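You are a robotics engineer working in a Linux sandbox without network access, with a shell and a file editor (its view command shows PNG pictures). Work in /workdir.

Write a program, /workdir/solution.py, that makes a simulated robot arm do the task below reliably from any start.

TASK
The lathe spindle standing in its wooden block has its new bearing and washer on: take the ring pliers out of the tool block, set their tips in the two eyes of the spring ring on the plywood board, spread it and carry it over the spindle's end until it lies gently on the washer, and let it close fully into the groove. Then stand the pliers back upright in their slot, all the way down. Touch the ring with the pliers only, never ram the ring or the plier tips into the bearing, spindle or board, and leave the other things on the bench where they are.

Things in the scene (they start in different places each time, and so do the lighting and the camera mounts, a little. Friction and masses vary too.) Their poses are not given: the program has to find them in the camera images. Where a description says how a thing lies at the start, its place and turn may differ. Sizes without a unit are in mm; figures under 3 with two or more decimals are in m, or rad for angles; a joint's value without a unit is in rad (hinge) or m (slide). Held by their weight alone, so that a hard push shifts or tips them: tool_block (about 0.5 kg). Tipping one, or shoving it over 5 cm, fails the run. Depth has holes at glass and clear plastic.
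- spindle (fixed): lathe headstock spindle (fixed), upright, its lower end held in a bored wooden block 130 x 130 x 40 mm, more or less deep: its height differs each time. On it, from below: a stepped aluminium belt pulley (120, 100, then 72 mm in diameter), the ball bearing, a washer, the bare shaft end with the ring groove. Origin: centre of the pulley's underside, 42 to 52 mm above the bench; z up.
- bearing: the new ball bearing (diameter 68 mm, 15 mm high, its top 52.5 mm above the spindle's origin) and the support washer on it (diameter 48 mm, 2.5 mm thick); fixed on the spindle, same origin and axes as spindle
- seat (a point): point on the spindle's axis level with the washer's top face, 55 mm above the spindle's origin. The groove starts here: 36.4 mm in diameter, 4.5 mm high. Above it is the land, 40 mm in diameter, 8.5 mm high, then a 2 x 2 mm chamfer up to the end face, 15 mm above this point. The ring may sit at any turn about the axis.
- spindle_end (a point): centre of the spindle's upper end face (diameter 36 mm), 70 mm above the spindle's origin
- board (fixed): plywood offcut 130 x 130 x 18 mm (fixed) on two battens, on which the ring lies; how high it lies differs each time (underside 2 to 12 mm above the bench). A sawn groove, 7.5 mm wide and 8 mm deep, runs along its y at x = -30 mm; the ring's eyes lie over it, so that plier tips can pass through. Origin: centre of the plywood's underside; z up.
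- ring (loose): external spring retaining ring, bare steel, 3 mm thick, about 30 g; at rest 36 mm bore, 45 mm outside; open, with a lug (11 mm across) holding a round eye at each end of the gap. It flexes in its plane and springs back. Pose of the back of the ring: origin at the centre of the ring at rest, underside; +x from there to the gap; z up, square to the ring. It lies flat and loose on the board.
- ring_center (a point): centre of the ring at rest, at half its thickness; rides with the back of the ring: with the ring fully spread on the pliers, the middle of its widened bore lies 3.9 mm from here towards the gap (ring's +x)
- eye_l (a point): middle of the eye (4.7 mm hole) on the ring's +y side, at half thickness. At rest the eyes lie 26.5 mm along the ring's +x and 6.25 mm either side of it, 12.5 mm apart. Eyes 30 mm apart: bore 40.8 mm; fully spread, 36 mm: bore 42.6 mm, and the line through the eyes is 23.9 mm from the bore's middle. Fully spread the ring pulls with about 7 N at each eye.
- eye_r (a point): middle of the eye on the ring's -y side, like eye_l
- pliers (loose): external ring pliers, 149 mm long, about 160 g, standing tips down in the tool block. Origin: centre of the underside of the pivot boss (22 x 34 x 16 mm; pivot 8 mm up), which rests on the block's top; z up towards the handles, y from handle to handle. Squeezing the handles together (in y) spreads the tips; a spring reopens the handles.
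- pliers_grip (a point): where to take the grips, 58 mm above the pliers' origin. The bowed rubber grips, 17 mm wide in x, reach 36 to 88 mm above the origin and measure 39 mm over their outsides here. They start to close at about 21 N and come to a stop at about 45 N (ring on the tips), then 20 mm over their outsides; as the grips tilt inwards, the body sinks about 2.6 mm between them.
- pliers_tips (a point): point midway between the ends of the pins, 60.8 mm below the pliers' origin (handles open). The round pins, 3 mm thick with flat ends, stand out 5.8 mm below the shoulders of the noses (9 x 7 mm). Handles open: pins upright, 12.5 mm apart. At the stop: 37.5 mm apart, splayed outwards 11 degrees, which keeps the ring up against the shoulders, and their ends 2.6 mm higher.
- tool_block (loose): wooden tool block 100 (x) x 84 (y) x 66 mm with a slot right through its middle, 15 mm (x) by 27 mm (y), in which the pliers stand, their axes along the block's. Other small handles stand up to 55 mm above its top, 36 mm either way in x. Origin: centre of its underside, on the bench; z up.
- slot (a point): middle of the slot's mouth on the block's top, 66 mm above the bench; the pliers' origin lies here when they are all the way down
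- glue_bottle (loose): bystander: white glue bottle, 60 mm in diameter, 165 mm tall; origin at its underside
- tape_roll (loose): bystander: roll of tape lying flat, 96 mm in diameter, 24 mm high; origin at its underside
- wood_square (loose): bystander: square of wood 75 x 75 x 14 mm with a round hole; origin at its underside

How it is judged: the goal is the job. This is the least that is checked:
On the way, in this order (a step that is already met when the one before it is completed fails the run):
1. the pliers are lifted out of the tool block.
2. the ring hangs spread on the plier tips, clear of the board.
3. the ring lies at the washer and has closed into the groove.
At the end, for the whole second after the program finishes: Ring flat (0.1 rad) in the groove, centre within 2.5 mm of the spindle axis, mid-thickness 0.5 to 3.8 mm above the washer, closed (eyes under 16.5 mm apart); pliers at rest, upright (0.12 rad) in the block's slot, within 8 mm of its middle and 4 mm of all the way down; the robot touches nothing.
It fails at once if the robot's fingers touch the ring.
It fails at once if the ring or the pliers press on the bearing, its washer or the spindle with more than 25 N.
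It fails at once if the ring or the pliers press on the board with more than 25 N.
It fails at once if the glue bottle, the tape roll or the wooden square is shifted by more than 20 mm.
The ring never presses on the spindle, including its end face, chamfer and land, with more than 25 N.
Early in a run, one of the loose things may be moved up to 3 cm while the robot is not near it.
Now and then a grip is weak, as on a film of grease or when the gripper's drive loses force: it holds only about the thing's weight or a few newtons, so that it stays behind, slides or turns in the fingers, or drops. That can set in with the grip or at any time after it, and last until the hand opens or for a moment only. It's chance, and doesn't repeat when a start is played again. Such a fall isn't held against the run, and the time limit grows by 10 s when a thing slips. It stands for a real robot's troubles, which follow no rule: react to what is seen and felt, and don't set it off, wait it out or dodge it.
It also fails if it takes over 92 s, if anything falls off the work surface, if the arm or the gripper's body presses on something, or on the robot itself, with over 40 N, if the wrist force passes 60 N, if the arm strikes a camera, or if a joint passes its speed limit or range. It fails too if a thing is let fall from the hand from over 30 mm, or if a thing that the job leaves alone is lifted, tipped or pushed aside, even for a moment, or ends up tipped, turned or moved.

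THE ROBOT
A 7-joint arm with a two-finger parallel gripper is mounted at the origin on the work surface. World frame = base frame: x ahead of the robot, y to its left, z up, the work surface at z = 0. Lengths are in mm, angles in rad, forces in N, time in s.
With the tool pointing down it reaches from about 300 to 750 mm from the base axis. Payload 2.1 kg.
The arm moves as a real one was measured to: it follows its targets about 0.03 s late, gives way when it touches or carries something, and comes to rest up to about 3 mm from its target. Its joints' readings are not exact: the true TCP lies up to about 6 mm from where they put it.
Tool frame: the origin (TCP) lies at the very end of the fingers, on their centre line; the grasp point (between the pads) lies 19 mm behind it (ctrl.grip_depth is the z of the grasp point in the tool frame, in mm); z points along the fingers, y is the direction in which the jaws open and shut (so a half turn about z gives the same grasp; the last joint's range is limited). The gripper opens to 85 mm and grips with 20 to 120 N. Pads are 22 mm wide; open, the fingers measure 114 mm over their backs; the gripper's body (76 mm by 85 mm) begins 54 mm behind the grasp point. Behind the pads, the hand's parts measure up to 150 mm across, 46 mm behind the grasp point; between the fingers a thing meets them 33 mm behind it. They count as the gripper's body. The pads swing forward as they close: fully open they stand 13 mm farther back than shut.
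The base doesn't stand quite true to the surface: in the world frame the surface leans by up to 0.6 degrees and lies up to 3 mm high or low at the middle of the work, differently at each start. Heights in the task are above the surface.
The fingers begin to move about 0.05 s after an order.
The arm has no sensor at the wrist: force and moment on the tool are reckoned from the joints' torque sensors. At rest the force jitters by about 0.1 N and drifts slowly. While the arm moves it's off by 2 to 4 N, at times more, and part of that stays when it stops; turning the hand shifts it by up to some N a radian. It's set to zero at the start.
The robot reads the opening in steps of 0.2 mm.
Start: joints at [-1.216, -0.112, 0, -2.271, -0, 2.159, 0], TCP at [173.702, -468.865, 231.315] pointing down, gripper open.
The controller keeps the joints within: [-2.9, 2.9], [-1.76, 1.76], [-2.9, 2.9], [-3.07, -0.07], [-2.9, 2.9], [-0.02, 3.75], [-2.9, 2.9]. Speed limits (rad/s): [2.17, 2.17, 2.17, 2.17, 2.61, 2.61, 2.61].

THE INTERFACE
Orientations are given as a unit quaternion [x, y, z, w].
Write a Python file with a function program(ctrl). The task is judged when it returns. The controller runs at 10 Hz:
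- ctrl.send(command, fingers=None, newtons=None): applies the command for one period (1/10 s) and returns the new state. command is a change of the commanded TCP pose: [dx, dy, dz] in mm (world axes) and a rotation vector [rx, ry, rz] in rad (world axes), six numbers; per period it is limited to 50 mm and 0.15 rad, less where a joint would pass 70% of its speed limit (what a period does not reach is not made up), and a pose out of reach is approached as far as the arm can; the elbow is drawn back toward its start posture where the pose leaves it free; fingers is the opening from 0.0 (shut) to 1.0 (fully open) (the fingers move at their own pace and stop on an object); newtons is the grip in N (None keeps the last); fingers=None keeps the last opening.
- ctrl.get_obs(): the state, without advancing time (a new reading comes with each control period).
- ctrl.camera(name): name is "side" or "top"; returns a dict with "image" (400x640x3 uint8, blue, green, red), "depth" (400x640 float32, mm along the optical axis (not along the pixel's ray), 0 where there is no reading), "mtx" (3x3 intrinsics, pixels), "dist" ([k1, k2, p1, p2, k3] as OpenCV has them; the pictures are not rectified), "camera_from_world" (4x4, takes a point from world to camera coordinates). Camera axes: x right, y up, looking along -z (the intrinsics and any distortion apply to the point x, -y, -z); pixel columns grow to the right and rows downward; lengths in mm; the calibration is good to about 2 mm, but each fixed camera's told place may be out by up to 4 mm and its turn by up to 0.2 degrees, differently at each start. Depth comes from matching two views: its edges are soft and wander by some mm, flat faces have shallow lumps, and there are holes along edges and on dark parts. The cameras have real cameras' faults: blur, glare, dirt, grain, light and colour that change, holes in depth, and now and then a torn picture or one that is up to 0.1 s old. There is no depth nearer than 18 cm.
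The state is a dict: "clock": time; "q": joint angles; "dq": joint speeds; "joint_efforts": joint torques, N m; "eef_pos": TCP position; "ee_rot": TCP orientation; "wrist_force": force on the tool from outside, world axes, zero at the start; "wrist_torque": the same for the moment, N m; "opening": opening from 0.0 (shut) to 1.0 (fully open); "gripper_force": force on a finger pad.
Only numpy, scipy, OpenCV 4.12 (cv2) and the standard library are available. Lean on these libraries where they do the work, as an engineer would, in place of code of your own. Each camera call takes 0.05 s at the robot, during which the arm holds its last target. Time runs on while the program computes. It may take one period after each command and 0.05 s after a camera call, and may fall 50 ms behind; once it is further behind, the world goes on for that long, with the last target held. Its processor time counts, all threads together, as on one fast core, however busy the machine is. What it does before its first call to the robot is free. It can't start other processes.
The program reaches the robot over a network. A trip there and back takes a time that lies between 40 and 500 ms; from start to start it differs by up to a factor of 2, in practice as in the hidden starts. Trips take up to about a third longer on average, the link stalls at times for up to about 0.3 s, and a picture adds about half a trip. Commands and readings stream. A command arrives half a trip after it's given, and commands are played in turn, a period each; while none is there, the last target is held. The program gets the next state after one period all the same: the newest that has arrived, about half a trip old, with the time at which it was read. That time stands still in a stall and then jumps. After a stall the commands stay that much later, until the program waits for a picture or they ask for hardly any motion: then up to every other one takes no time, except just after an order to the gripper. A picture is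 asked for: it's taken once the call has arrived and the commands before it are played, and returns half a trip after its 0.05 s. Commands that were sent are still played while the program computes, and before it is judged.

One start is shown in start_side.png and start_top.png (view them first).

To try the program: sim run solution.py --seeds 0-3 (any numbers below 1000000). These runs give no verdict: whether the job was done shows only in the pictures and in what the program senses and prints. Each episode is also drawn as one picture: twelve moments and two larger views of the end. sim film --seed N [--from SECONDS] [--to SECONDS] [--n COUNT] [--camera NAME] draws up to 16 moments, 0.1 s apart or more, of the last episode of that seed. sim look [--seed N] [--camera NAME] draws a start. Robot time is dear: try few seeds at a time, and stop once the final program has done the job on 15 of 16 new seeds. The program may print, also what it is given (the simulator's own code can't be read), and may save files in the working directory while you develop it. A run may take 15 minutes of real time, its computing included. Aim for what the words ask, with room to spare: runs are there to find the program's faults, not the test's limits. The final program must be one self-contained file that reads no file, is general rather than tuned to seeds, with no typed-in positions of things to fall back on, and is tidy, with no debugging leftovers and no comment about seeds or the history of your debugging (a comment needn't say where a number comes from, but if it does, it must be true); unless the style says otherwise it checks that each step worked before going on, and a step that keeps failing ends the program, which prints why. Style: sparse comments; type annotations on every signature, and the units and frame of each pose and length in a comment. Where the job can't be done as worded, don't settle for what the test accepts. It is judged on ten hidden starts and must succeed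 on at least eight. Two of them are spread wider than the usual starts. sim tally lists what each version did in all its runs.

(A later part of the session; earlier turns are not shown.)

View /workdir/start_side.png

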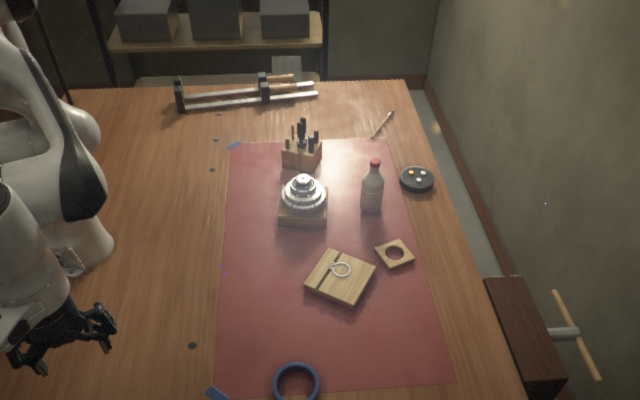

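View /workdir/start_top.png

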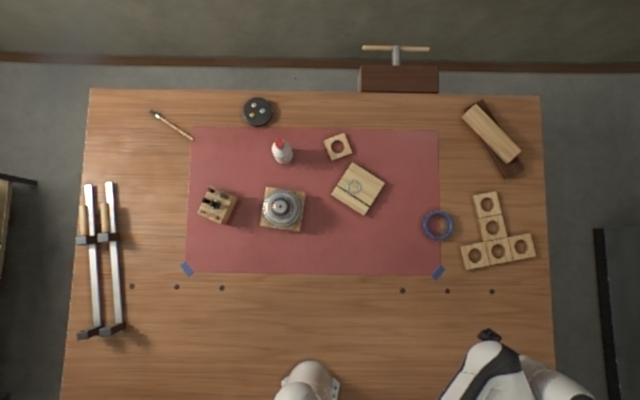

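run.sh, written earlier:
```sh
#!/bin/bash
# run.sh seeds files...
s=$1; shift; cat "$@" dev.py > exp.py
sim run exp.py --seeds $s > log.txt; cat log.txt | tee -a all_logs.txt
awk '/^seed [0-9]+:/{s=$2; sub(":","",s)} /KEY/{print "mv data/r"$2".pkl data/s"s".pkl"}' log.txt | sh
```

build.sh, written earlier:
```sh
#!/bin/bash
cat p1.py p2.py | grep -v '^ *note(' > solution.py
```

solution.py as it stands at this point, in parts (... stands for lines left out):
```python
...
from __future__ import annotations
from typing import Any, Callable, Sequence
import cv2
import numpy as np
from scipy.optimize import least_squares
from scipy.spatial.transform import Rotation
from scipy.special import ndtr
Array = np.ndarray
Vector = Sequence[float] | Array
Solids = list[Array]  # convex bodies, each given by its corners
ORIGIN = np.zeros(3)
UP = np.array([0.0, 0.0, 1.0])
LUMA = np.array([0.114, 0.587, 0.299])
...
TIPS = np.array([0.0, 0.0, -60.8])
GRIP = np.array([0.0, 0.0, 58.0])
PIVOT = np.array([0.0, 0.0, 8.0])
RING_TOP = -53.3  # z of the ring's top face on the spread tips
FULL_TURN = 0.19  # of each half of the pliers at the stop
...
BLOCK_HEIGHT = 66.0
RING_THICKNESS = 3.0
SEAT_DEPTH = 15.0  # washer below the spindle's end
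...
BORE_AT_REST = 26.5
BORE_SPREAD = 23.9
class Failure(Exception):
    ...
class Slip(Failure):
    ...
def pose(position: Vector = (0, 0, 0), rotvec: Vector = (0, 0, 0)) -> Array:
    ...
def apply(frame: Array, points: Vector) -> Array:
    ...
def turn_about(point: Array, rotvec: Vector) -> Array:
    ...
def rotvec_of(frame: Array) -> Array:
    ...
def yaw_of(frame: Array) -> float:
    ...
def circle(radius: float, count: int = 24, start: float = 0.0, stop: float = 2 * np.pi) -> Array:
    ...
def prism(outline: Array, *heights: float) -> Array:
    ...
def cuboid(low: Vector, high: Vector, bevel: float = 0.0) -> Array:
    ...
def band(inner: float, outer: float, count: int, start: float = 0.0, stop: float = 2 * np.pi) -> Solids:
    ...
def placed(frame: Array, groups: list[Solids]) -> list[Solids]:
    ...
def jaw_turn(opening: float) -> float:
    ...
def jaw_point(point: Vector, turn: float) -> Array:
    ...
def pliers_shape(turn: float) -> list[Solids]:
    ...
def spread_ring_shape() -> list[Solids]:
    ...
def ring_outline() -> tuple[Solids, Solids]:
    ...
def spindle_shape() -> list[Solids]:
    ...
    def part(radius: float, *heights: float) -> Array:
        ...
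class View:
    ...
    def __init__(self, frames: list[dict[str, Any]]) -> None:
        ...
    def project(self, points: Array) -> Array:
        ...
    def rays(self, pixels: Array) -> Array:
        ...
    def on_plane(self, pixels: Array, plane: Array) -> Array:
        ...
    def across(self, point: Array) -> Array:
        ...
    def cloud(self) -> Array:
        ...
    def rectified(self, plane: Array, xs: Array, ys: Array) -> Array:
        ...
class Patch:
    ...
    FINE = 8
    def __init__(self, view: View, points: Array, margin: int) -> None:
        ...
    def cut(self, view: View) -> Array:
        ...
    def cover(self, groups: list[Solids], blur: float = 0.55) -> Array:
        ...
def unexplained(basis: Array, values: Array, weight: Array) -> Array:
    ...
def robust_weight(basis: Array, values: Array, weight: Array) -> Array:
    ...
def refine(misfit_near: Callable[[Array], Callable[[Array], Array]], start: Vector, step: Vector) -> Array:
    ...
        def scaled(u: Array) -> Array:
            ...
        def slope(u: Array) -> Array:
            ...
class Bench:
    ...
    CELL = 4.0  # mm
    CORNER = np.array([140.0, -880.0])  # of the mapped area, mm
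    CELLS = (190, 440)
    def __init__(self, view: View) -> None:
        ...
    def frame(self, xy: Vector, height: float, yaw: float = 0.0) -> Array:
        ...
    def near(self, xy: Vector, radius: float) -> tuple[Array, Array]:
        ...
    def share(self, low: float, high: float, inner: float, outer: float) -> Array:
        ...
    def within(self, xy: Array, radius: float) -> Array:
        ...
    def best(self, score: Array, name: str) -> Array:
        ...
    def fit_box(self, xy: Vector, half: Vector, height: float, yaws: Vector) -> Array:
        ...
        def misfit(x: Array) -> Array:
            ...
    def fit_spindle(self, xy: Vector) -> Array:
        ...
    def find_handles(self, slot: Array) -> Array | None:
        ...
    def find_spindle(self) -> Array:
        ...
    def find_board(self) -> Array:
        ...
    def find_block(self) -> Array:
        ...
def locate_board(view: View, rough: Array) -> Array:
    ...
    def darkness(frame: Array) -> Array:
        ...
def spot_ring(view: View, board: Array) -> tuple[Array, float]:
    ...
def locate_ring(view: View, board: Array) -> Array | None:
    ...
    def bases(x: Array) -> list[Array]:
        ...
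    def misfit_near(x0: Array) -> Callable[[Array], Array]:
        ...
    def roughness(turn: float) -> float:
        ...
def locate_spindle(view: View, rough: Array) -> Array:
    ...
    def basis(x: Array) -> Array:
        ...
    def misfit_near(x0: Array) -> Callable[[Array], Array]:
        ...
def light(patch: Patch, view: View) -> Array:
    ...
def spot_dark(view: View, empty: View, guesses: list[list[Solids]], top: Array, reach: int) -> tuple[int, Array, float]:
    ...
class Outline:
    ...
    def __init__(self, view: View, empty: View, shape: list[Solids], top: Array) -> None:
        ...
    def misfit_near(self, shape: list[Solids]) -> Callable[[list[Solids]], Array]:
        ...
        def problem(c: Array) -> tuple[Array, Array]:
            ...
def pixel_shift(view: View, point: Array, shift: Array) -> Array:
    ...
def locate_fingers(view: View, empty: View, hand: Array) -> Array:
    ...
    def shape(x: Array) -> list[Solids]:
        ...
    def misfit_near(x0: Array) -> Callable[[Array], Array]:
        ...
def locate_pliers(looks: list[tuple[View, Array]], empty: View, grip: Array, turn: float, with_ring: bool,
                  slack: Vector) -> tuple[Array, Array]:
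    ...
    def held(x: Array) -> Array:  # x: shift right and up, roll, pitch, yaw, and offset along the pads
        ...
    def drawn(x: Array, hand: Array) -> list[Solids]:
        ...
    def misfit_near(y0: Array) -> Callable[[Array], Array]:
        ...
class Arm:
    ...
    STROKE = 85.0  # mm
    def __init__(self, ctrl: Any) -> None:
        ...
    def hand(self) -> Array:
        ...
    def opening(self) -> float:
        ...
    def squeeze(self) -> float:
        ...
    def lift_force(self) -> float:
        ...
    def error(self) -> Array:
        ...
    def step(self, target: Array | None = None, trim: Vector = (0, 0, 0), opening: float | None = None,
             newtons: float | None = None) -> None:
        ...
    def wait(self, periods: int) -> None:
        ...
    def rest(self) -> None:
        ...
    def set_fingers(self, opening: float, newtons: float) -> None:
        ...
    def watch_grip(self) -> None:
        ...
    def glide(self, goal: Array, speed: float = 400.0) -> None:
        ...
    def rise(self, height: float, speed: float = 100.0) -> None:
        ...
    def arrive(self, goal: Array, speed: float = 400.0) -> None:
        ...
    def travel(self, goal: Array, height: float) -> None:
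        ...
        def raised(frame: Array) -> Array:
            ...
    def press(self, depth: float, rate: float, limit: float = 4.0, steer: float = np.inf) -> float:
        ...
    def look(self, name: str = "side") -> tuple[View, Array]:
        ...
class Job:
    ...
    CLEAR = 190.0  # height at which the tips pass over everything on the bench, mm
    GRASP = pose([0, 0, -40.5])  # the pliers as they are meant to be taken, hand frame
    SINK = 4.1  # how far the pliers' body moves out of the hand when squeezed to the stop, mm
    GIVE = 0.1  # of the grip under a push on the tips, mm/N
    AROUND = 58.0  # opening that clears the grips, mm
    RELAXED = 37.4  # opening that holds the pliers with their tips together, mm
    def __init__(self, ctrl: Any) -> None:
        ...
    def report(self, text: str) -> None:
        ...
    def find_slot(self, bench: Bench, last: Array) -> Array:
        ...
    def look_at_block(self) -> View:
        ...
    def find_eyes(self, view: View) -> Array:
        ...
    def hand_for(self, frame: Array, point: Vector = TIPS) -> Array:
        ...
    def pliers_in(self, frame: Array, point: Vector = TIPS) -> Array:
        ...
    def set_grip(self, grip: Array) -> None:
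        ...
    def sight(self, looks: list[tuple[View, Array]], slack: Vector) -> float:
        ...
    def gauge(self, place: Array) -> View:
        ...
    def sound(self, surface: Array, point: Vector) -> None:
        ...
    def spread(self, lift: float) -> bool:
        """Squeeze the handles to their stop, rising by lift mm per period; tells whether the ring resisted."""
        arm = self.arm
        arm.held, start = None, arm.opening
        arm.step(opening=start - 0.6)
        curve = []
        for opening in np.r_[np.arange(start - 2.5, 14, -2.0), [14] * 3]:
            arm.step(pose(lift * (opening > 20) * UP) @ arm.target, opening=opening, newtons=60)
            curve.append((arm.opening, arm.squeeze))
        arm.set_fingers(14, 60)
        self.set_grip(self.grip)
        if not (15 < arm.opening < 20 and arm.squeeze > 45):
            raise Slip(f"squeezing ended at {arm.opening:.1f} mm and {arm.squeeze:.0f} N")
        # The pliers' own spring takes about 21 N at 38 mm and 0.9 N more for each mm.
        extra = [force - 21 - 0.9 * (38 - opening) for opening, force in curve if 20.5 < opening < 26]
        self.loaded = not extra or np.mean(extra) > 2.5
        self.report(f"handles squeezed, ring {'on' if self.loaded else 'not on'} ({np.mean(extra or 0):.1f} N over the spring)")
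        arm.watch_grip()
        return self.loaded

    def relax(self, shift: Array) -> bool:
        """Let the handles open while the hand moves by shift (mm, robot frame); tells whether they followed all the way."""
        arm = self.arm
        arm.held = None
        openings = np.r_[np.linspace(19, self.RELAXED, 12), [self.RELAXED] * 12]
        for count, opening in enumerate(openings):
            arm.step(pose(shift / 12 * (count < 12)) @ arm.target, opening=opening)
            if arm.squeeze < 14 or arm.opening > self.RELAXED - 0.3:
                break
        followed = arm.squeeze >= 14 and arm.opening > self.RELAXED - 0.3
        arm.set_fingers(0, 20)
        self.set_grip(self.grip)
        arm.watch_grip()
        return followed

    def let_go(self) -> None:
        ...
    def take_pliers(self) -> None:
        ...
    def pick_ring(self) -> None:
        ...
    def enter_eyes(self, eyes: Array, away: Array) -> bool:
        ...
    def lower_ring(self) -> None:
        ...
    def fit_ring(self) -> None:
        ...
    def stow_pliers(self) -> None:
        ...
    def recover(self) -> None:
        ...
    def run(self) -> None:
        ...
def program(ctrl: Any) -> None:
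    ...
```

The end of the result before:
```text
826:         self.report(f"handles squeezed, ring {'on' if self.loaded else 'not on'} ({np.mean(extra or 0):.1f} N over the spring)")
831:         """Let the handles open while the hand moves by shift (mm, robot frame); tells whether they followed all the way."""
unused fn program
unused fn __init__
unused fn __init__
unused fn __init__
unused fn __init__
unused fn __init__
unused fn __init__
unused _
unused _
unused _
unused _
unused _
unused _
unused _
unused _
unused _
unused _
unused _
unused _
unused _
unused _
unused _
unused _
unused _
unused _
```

```bash
cd /workdir && python3 - <<'EOF'
p=open('p2.py').read()
for a,b in [("""        self.report(f"handles squeezed, ring {'on' if self.loaded else 'not on'} ({np.mean(extra or 0):.1f} N over the spring)")
""","""        self.report(f"ring {'spread' if self.loaded else 'not on the tips'}, pulling {np.mean(extra or 0):.1f} N")
""".replace("pulling {np.mean(extra or 0):.1f} N","{np.mean(extra or 0):.1f} N more squeeze")),
('''"""Let the handles open while the hand moves by shift (mm, robot frame); tells whether they followed all the way."""''','''"""Let the handles open while the hand moves by shift (robot frame); tells whether they opened fully."""''')]:
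    assert p.count(a)==1; p=p.replace(a,b)
open('p2.py','w').write(p)
EOF
./build.sh; awk 'length>120{print FNR": "$0}' solution.py; sim run solution.py --seeds 100-103 | tee final_log.txt
```

```text
seed 100: ran (63.7 s, 0.85 s of it while the program computed)
  peaks (forces smoothed over 0.04 s; joint_speed as a share of its limit): {'wrist_N': 7.68, 'joint_speed': 0.7}
  printed:
     11.6 s: pliers lifted out, grips 38.1 mm apart
     26.2 s: tips 4.9 mm into the eyes
     28.1 s: ring spread, 4.9 N more squeeze
     46.3 s: ring on the washer, 14.8 mm below the spindle's end
     48.1 s: ring closed, grips back at 37.4 mm and 23 N
     62.3 s: done: the pliers stand in the block
seed 101: ran (64.7 s, 0.84 s of it while the program computed)
  peaks (forces smoothed over 0.04 s; joint_speed as a share of its limit): {'wrist_N': 11.71, 'joint_speed': 0.71}
  printed:
     11.2 s: pliers lifted out, grips 38.1 mm apart
     26.3 s: tips 5.7 mm into the eyes
     28.1 s: ring spread, 5.8 N more squeeze
     45.3 s: ring on the washer, 14.6 mm below the spindle's end
     47.0 s: ring closed, grips back at 37.4 mm and 23 N
     63.2 s: done: the pliers stand in the block
seed 102: ran (65.46 s, 0.89 s of it while the program computed)
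  peaks (forces smoothed over 0.04 s; joint_speed as a share of its limit): {'wrist_N': 11.95, 'joint_speed': 0.67}
  printed:
     10.4 s: pliers lifted out, grips 38.1 mm apart
     29.5 s: tips 5.5 mm into the eyes
     31.3 s: ring spread, 5.6 N more squeeze
     47.2 s: ring on the washer, 14.2 mm below the spindle's end
     48.9 s: ring closed, grips back at 37.4 mm and 22 N
     64.0 s: done: the pliers stand in the block
seed 103: ran (53.53 s, 0.71 s of it while the program computed)
  peaks (forces smoothed over 0.04 s; joint_speed as a share of its limit): {'wrist_N': 5.62, 'joint_speed': 0.65}
  printed:
     11.6 s: pliers lifted out, grips 38.3 mm apart
     26.3 s: tips 5.7 mm into the eyes
     28.1 s: ring spread, 7.7 N more squeeze
     38.8 s: slip: the pliers are not seen in the hand
     41.6 s: ring not on the tips, 1.0 N more squeeze
    Stopped: the ring is not on the board
seed 100 drawn, picture: /workdir/pics/film_28_100.png
seed 101 drawn, picture: /workdir/pics/film_28_101.png
seed 102 drawn, picture: /workdir/pics/film_28_102.png
seed 103 drawn, picture: /workdir/pics/film_28_103.png
4 run
```

View /workdir/pics/film_28_103.png

```bash
cd /workdir && sim film --seed 103 --from 27 --to 42 --n 16 --camera side; sim tally | tail -2
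```

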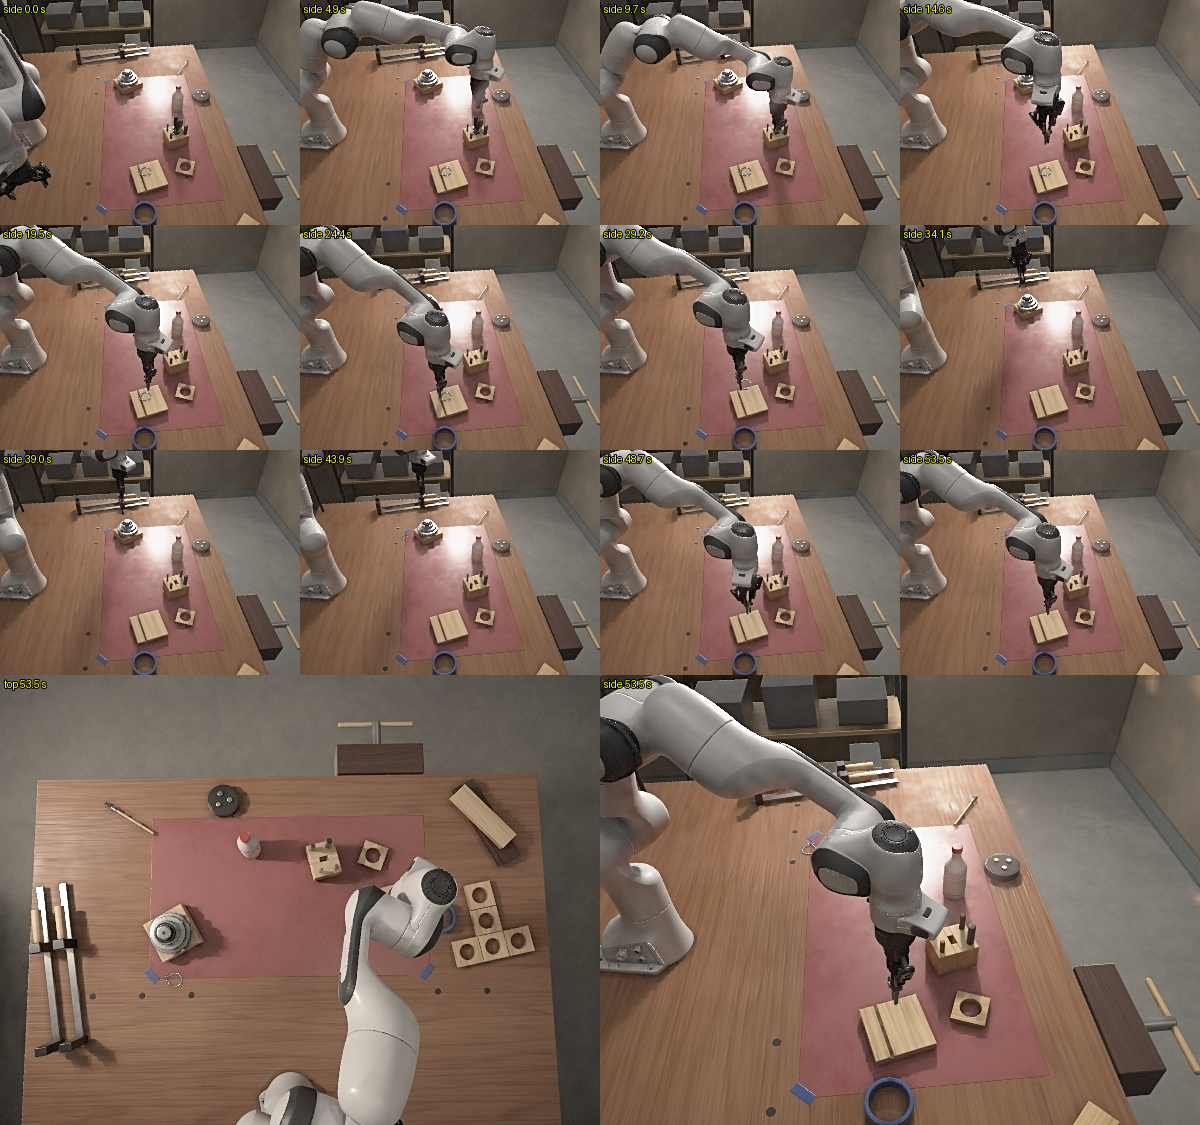

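```text
picture: /workdir/pics/part_0_103.png
version 11, exp.py: 1 runs, on seeds 12; peak wrist force 11 N, highest fall 1 mm, largest shift of a thing to be left alone 0 mm
version 12, solution.py as it stands: 4 runs, on seeds 100-103; peak wrist force 12 N, highest fall 32 mm, largest shift of a thing to be left alone 0 mm
```

View /workdir/pics/part_0_103.png

```bash
cd /workdir && cat off.py; grep -h "spot " all_logs.txt | grep -v fingers | awk '{print $1,$NF}' | tr '\n' ';'
```

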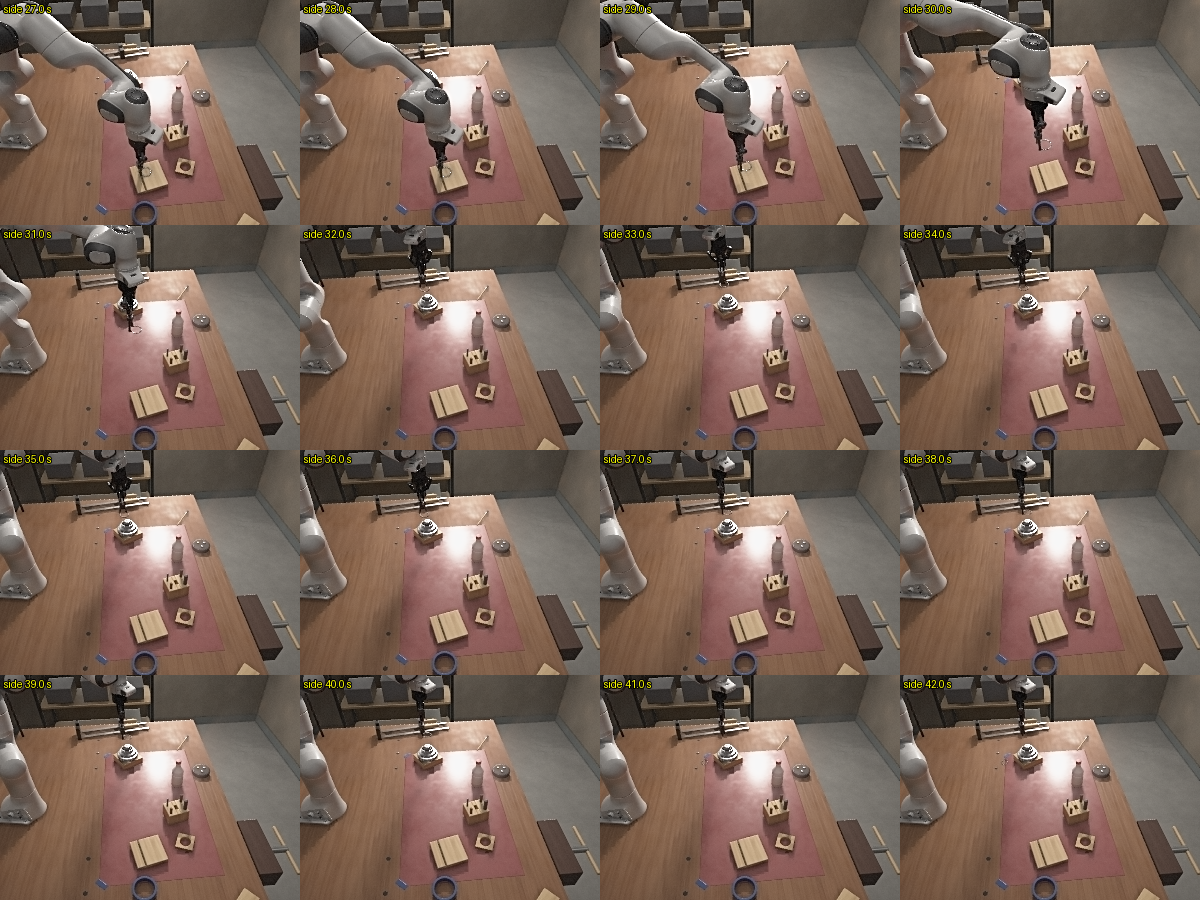

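```text
import pickle,time,sys,os
os.environ['OMP_NUM_THREADS']=os.environ['OPENBLAS_NUM_THREADS']='1'
exec(open('p1.py').read()); exec(open('p2.py').read())
np.set_printoptions(precision=2,suppress=True,linewidth=220)
QUIET=False
def note(*a):
    if not QUIET: print('   ',*a)
def load(s):
    L,P,N=pickle.load(open('data/s%s.pkl'%s,'rb'))
    for p in P:
        p['image']=cv2.imdecode(p['image'],1)
        if p['depth'] is not None: p['depth']=p['depth'].astype(np.float32)/20
    G=[]
    for p in P:
        if G and G[-1][0]['step']==p['step'] and G[-1][0]['name']==p['name']: G[-1].append(p)
        else: G.append([p])
    return L,G,N
def hand_of(o): return pose(o['eef_pos'],(Rotation.from_quat(o['ee_rot'])*Rotation.from_rotvec([np.pi,0,0])).as_rotvec())
def show(L,N,t0,t1):
    p0=L[0]['eef_pos']; k=0
    for i,l in enumerate(L):
        if t0<=l['clock']<=t1:
            for n in N:
                if n[1]==i: print('##',*n[3])
            print('%.2f'%l['clock'],l['eef_pos'],l['eef_pos']-l['cmd'][:3]-p0,l['wrist_force'],'%.1f %.1f'%(l['opening']*85,l['gripper_force']))
9.8 0.922;11.0 0.958;17.8 0.964;19.5 0.98;21.1 0.964;22.8 0.978;30.7 0.926;28.2 0.933;31.3 0.981;45.1 0.923;65.8 0.938;19.0 0.948;22.8 0.962;35.9 0.853;51.7 0.958;18.9 0.922;22.8 0.943;36.6 0.926;54.9 0.97;18.6 0.972;22.6 0.988;35.7 0.9;51.3 0.909;18.1 0.883;22.2 0.922;33.8 0.804;51.8 0.868;17.3 0.676;21.2 0.744;36.9 0.77;54.6 0.857;18.5 0.833;23.0 0.867;38.6 0.862;54.3 0.872;16.4 0.871;20.6 0.921;32.5 0.856;48.9 0.904;15.9 0.955;20.3 0.926;31.7 0.886;47.2 0.803;64.2 0.849;17.4 0.755;21.7 0.906;40.5 0.88;56.4 0.684;25.1 0.814;29.2 0.768;43.2 0.867;60.7 0.867;
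```

```bash
cd /workdir && cat > f4.py <<'EOF'

# record the looks over the spindle and stop
def stop(s): raise Failure('recorded')
Job.recover=stop
Job.lower_ring=stop
_lp=locate_pliers
CALLS=[]
def locate_pliers(looks,empty,grip,turn,with_ring,slack):
    note('lp',[h for v,h in looks],grip,turn,with_ring,slack)
    return _lp(looks,empty,grip,turn,with_ring,slack)
EOF
./run.sh 103 p1.py p2.py f4.py | grep -v "^ *\[" | grep -v " lp " | cut -c1-200
```

```text
seed 103: ran (46.08 s, 1.43 s of it while the program computed)
  peaks (forces smoothed over 0.04 s; joint_speed as a share of its limit): {'wrist_N': 7.92, 'joint_speed': 0.65}
  printed:
    0.6 plainness 2.082
    0.6 survey end [481.07 351.99 116.93] ring [-4.24 19.78 -0.03] slot [ 695.59 -103.9    68.48] 0.254 [-4.2  -1.14  4.71]
    5.2 handles [-1.86 -0.87 72.71]
    5.2 spot fingers [-1. -4.] 0.53
    5.2 take [ 696.44 -104.1    68.49] 0.253 [-6.17  4.2   9.89]
    9.7 held 38.054 21.778 [ 0.6  -0.75 -0.18]
     11.6 s: pliers lifted out, grips 38.1 mm apart
    19.2 spot 3 [ 0. -2.] 0.773
    19.2 sight [-4.09  0.82 -1.06] [  -1.84   -4.86 -101.2 ] shift [0.17 4.02 2.83] off [-6.    8.22 12.72] 3.19
    19.2 plainness 1.91
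    19.2 ring again [-4.19 19.74 -0.03]
    22.0 sound 1.931 5.254 [-5.93  9.51 10.79]
    23.3 spot 3 [0. 0.] 0.781
    23.3 sight [-4.1   0.33 -1.08] [  -1.26   -4.87 -101.2 ] shift [-0.13 -0.61 -0.41] off [-6.06  8.9  10.38] 0.777
    26.9 probe 0 0 [ 0.3  -0.42 -3.38] 5.868 5.109
     26.9 s: tips 5.9 mm into the eyes
    28.7 spread [[37.39 36.07 34.09 32.11 30.14 28.16 26.4  24.42 22.44 20.46 18.7  18.04 18.04 18.04]
     28.7 s: ring spread, 7.1 N more squeeze
    39.4 spot 4 [-2. -9.] 0.36
     39.4 s: slip: the pliers are not seen in the hand
    Stopped: recorded
    39.4 END
    KEY 18414
seed 103 drawn, picture: /workdir/pics/film_29_103.png
1 run
```

```bash
cd /workdir && cat > d1.py <<'EOF'
from off import *
L,G,N=load(103)
side=[g for g in G if g[0]['name']=='side']
empty=View(side[0])
lp=[n for n in N if n[3][0]=='lp']
print(len(side),[ (g[0]['step']) for g in side],[n[1] for n in lp])
tiles=[]
for n in lp:
    _,hands,grip,turn,wr,slack=n[3]
    gs=[g for g in side if g[0]['step']<=n[1]][-len(hands):]
    if len(gs)>1 and gs[-1][0]['step']!=n[1]: print('?')
    for g,h in zip(gs,hands):
        v=View(g); c=v.project(apply(h@grip,[0,0,-10])); u,w=np.round(c).astype(int); r=40
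        def crop(v): return cv2.resize(np.pad(v.image,((60,60),(60,60),(0,0)))[w+60-r:w+60+r,u+60-r:u+60+r],(320,320),interpolation=cv2.INTER_CUBIC)
        a=crop(v); b=a.copy()
        for grp in placed(h@grip,pliers_shape(turn)):
            for s in grp:
                cv2.polylines(b,[cv2.convexHull(((v.project(s)-[u-r,w-r]+.5)*4).astype(np.int32))],True,(0,255,0))
        tiles.append(np.vstack([a,b,crop(empty)]))
cv2.imwrite('pics/a.png',np.hstack(tiles))
EOF
python3 d1.py
```

View /workdir/pics/a.png

```text
8 [0, 39, 150, 168, 202, 327, 354, 392] [168, 202, 354]
```

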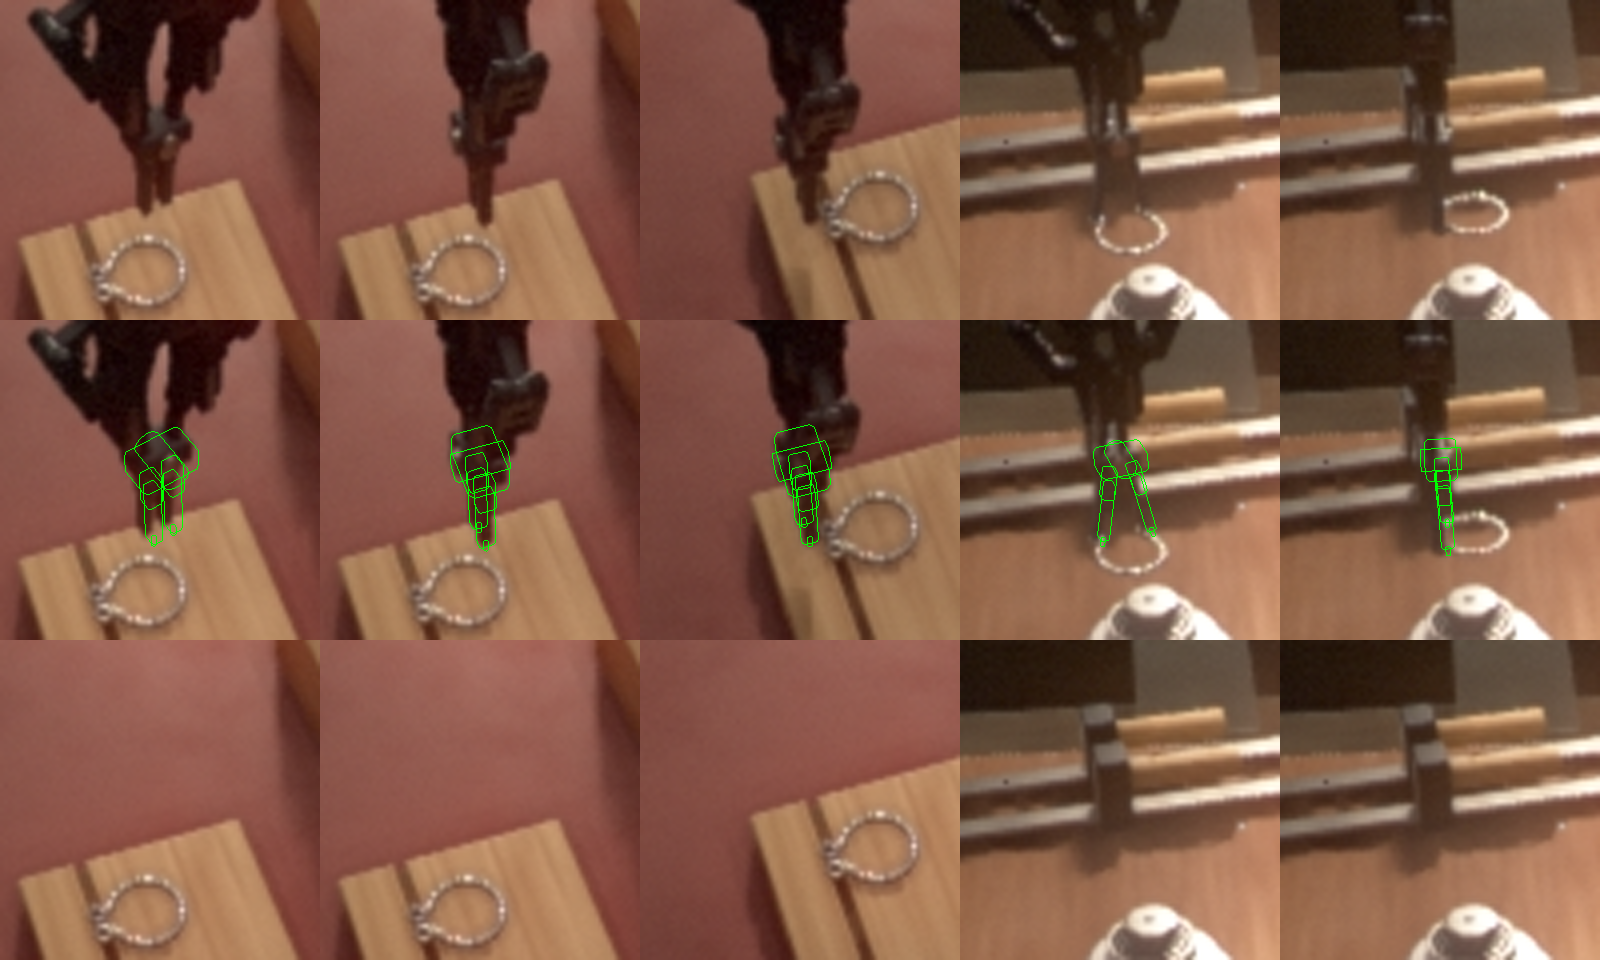

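```bash
cd /workdir && cat > d2.py <<'EOF'
from off import *
tiles=[]
for s in [103,1,2,3,4,5,6,7,10,11,12]:
    L,G,N=load(s)
    side=[g for g in G if g[0]['name']=='side']
    g=side[1]; v=View(g); h=hand_of(g[1]['obs']); u,w=np.round(v.project(h[:3,3])).astype(int); r=30
    def crop(v): return cv2.resize(np.pad(v.image,((60,60),(60,60),(0,0)))[w+60-r:w+60+r,u+60-r:u+60+r],(150,150),interpolation=cv2.INTER_CUBIC)
    tiles.append(np.vstack([crop(v),crop(View(side[0]))]))
    print(s,[n[3][1:] for n in N if n[3][0]=='spot fingers'])
    for n in N:
        if n[3][0]=='release':
            print('   ',[(round(l['opening']*85,1),round(l['gripper_force']-21-.9*(38-l['opening']*85),1)) for l in L[n[1]-15:n[1]]])
cv2.imwrite('pics/a.png',np.hstack(tiles))
for s in [0,8]:
    L,G,N=load(s); o=np.array([[l['opening']*85,l['gripper_force']] for l in L])
    print(s,[(i,round(a,1),round(f-21-.9*(38-a),1)) for i,(a,f) in enumerate(o) if 18.5<a<37 and f>5 and abs(o[i-1,0]-a)>.3])
EOF
python3 d2.py | sed 's/np.float64//g'
```

View /workdir/pics/a.png

```text
103 [(array([-1., -4.]), 0.5303672552108765)]
1 [(array([-1., -2.]), 0.9464737176895142)]
    [(17.6, 19.8), (19.1, 7.5), (20.9, 6.3), (22.4, 2.9), (24.2, 1.6), (25.7, 0.5), (27.5, 0.6), (29.3, 0.5), (30.8, 0.1), (32.6, 0.4), (34.1, 0.7), (35.9, 1.1), (37.4, 1.2), (37.4, 1.3), (37.4, 1.3)]
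2 [(array([ 0., -2.]), 0.9334487915039062)]
    [(18.0, 7.6), (19.8, 4.7), (21.6, 3.6), (22.4, 4.2), (24.2, 2.0), (25.7, 1.3), (27.5, 0.2), (29.3, 0.7), (30.8, 0.4), (31.5, -1.2), (32.6, 0.4), (34.1, 0.7), (36.3, -0.4), (37.4, 1.4), (37.4, 1.4)]
3 [(array([ 1., -1.]), 0.9195682406425476)]
    [(17.6, 20.1), (19.1, 9.4), (20.9, 7.2), (22.4, 4.0), (24.2, 1.9), (25.7, 1.3), (27.5, 0.7), (29.3, 0.5), (30.8, 0.2), (32.6, 0.5), (34.1, 0.6), (35.9, 1.3), (37.4, 1.5), (37.4, 1.6), (37.4, 1.6)]
4 [(array([-2.,  0.]), 0.892688512802124)]
    [(19.1, 8.7), (20.9, 7.8), (22.4, 6.1), (24.2, 4.8), (25.7, 2.9), (27.5, 1.6), (29.0, 0.6), (30.8, 0.9), (32.6, 1.3), (34.1, 1.2), (35.9, 1.2), (37.4, 1.0), (37.4, 1.2), (37.4, 1.2), (37.4, 1.2)]
5 [(array([-1., -1.]), 0.8006432056427002)]
    [(19.1, 7.3), (20.9, 4.4), (22.4, 2.3), (24.2, 1.2), (25.7, -0.4), (27.5, -0.2), (29.0, -0.9), (30.8, -0.6), (32.6, -0.6), (34.1, -0.5), (35.9, -0.0), (37.4, 0.3), (37.4, 0.4), (37.4, 0.4), (37.4, 0.4)]
6 [(array([ 0., -2.]), 0.7121411561965942)]
    [(17.6, 19.6), (19.1, 9.0), (20.9, 6.5), (22.4, 4.4), (24.2, 1.4), (25.7, 0.3), (27.5, -0.3), (29.0, 0.4), (30.8, -0.1), (32.6, 0.4), (34.1, 0.5), (35.9, 1.0), (37.4, 1.0), (37.4, 1.0), (37.4, 1.1)]
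7 [(array([ 0., -1.]), 0.8000087738037109)]
    [(19.1, 7.3), (20.9, 5.8), (22.4, 3.5), (24.2, 2.7), (25.7, 1.0), (27.5, 0.4), (29.3, -0.5), (30.8, -0.9), (32.6, -0.9), (34.1, -0.9), (35.9, -0.7), (37.4, 0.1), (37.4, 0.1), (37.4, 0.1), (37.4, 0.1)]
10 [(array([ 0., -3.]), 0.6079403162002563)]
    [(17.8, 21.3), (17.8, 21.3), (18.5, 10.3), (19.8, 7.4), (20.9, 8.2), (22.4, 4.6), (24.9, 0.2), (26.4, -0.7), (28.2, -0.9), (29.3, 0.3), (31.5, -1.1), (33.0, -1.0), (34.8, -0.5), (36.3, -0.2), (37.4, 0.7)]
11 [(array([-1., -2.]), 0.8022090196609497)]
    [(17.4, 19.7), (17.4, 19.7), (18.5, 4.4), (20.2, 3.4), (21.3, 2.2), (23.1, 1.3), (24.9, 0.6), (26.4, -0.2), (28.6, -0.9), (29.7, -0.9), (31.5, -1.0), (33.4, -1.2), (34.8, -0.7), (35.9, -0.2), (37.4, 0.2)]
12 [(array([-1., -2.]), 0.8243436813354492), (array([0., 0.]), 0.8101409673690796)]
    [(17.6, 20.5), (17.6, 20.7), (17.6, 20.7), (19.1, 8.8), (20.7, 6.6), (22.4, 5.9), (24.0, 3.3), (25.7, 1.1), (27.3, -0.1), (29.0, -0.9), (30.8, -1.9), (32.3, -4.4), (34.1, -6.3), (35.6, -6.9), (37.4, 2.3)]
0 [(219, (31.7), (2.5)), (220, (36.1), (-0.2)), (221, (34.5), (0.8)), (222, (32.6), (1.1)), (223, (30.6), (1.4)), (224, (28.6), (2.0)), (225, (26.6), (2.9)), (226, (24.9), (4.6)), (227, (22.9), (6.6)), (228, (20.9), (9.2)), (229, (19.1), (11.5))]
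8 [(312, (35.4), (2.2)), (313, (33.4), (1.7)), (314, (31.5), (2.0)), (315, (30.1), (1.3)), (316, (27.7), (3.1)), (317, (25.7), (4.0)), (318, (24.2), (4.2)), (319, (21.8), (7.1)), (320, (20.0), (8.5))]
```

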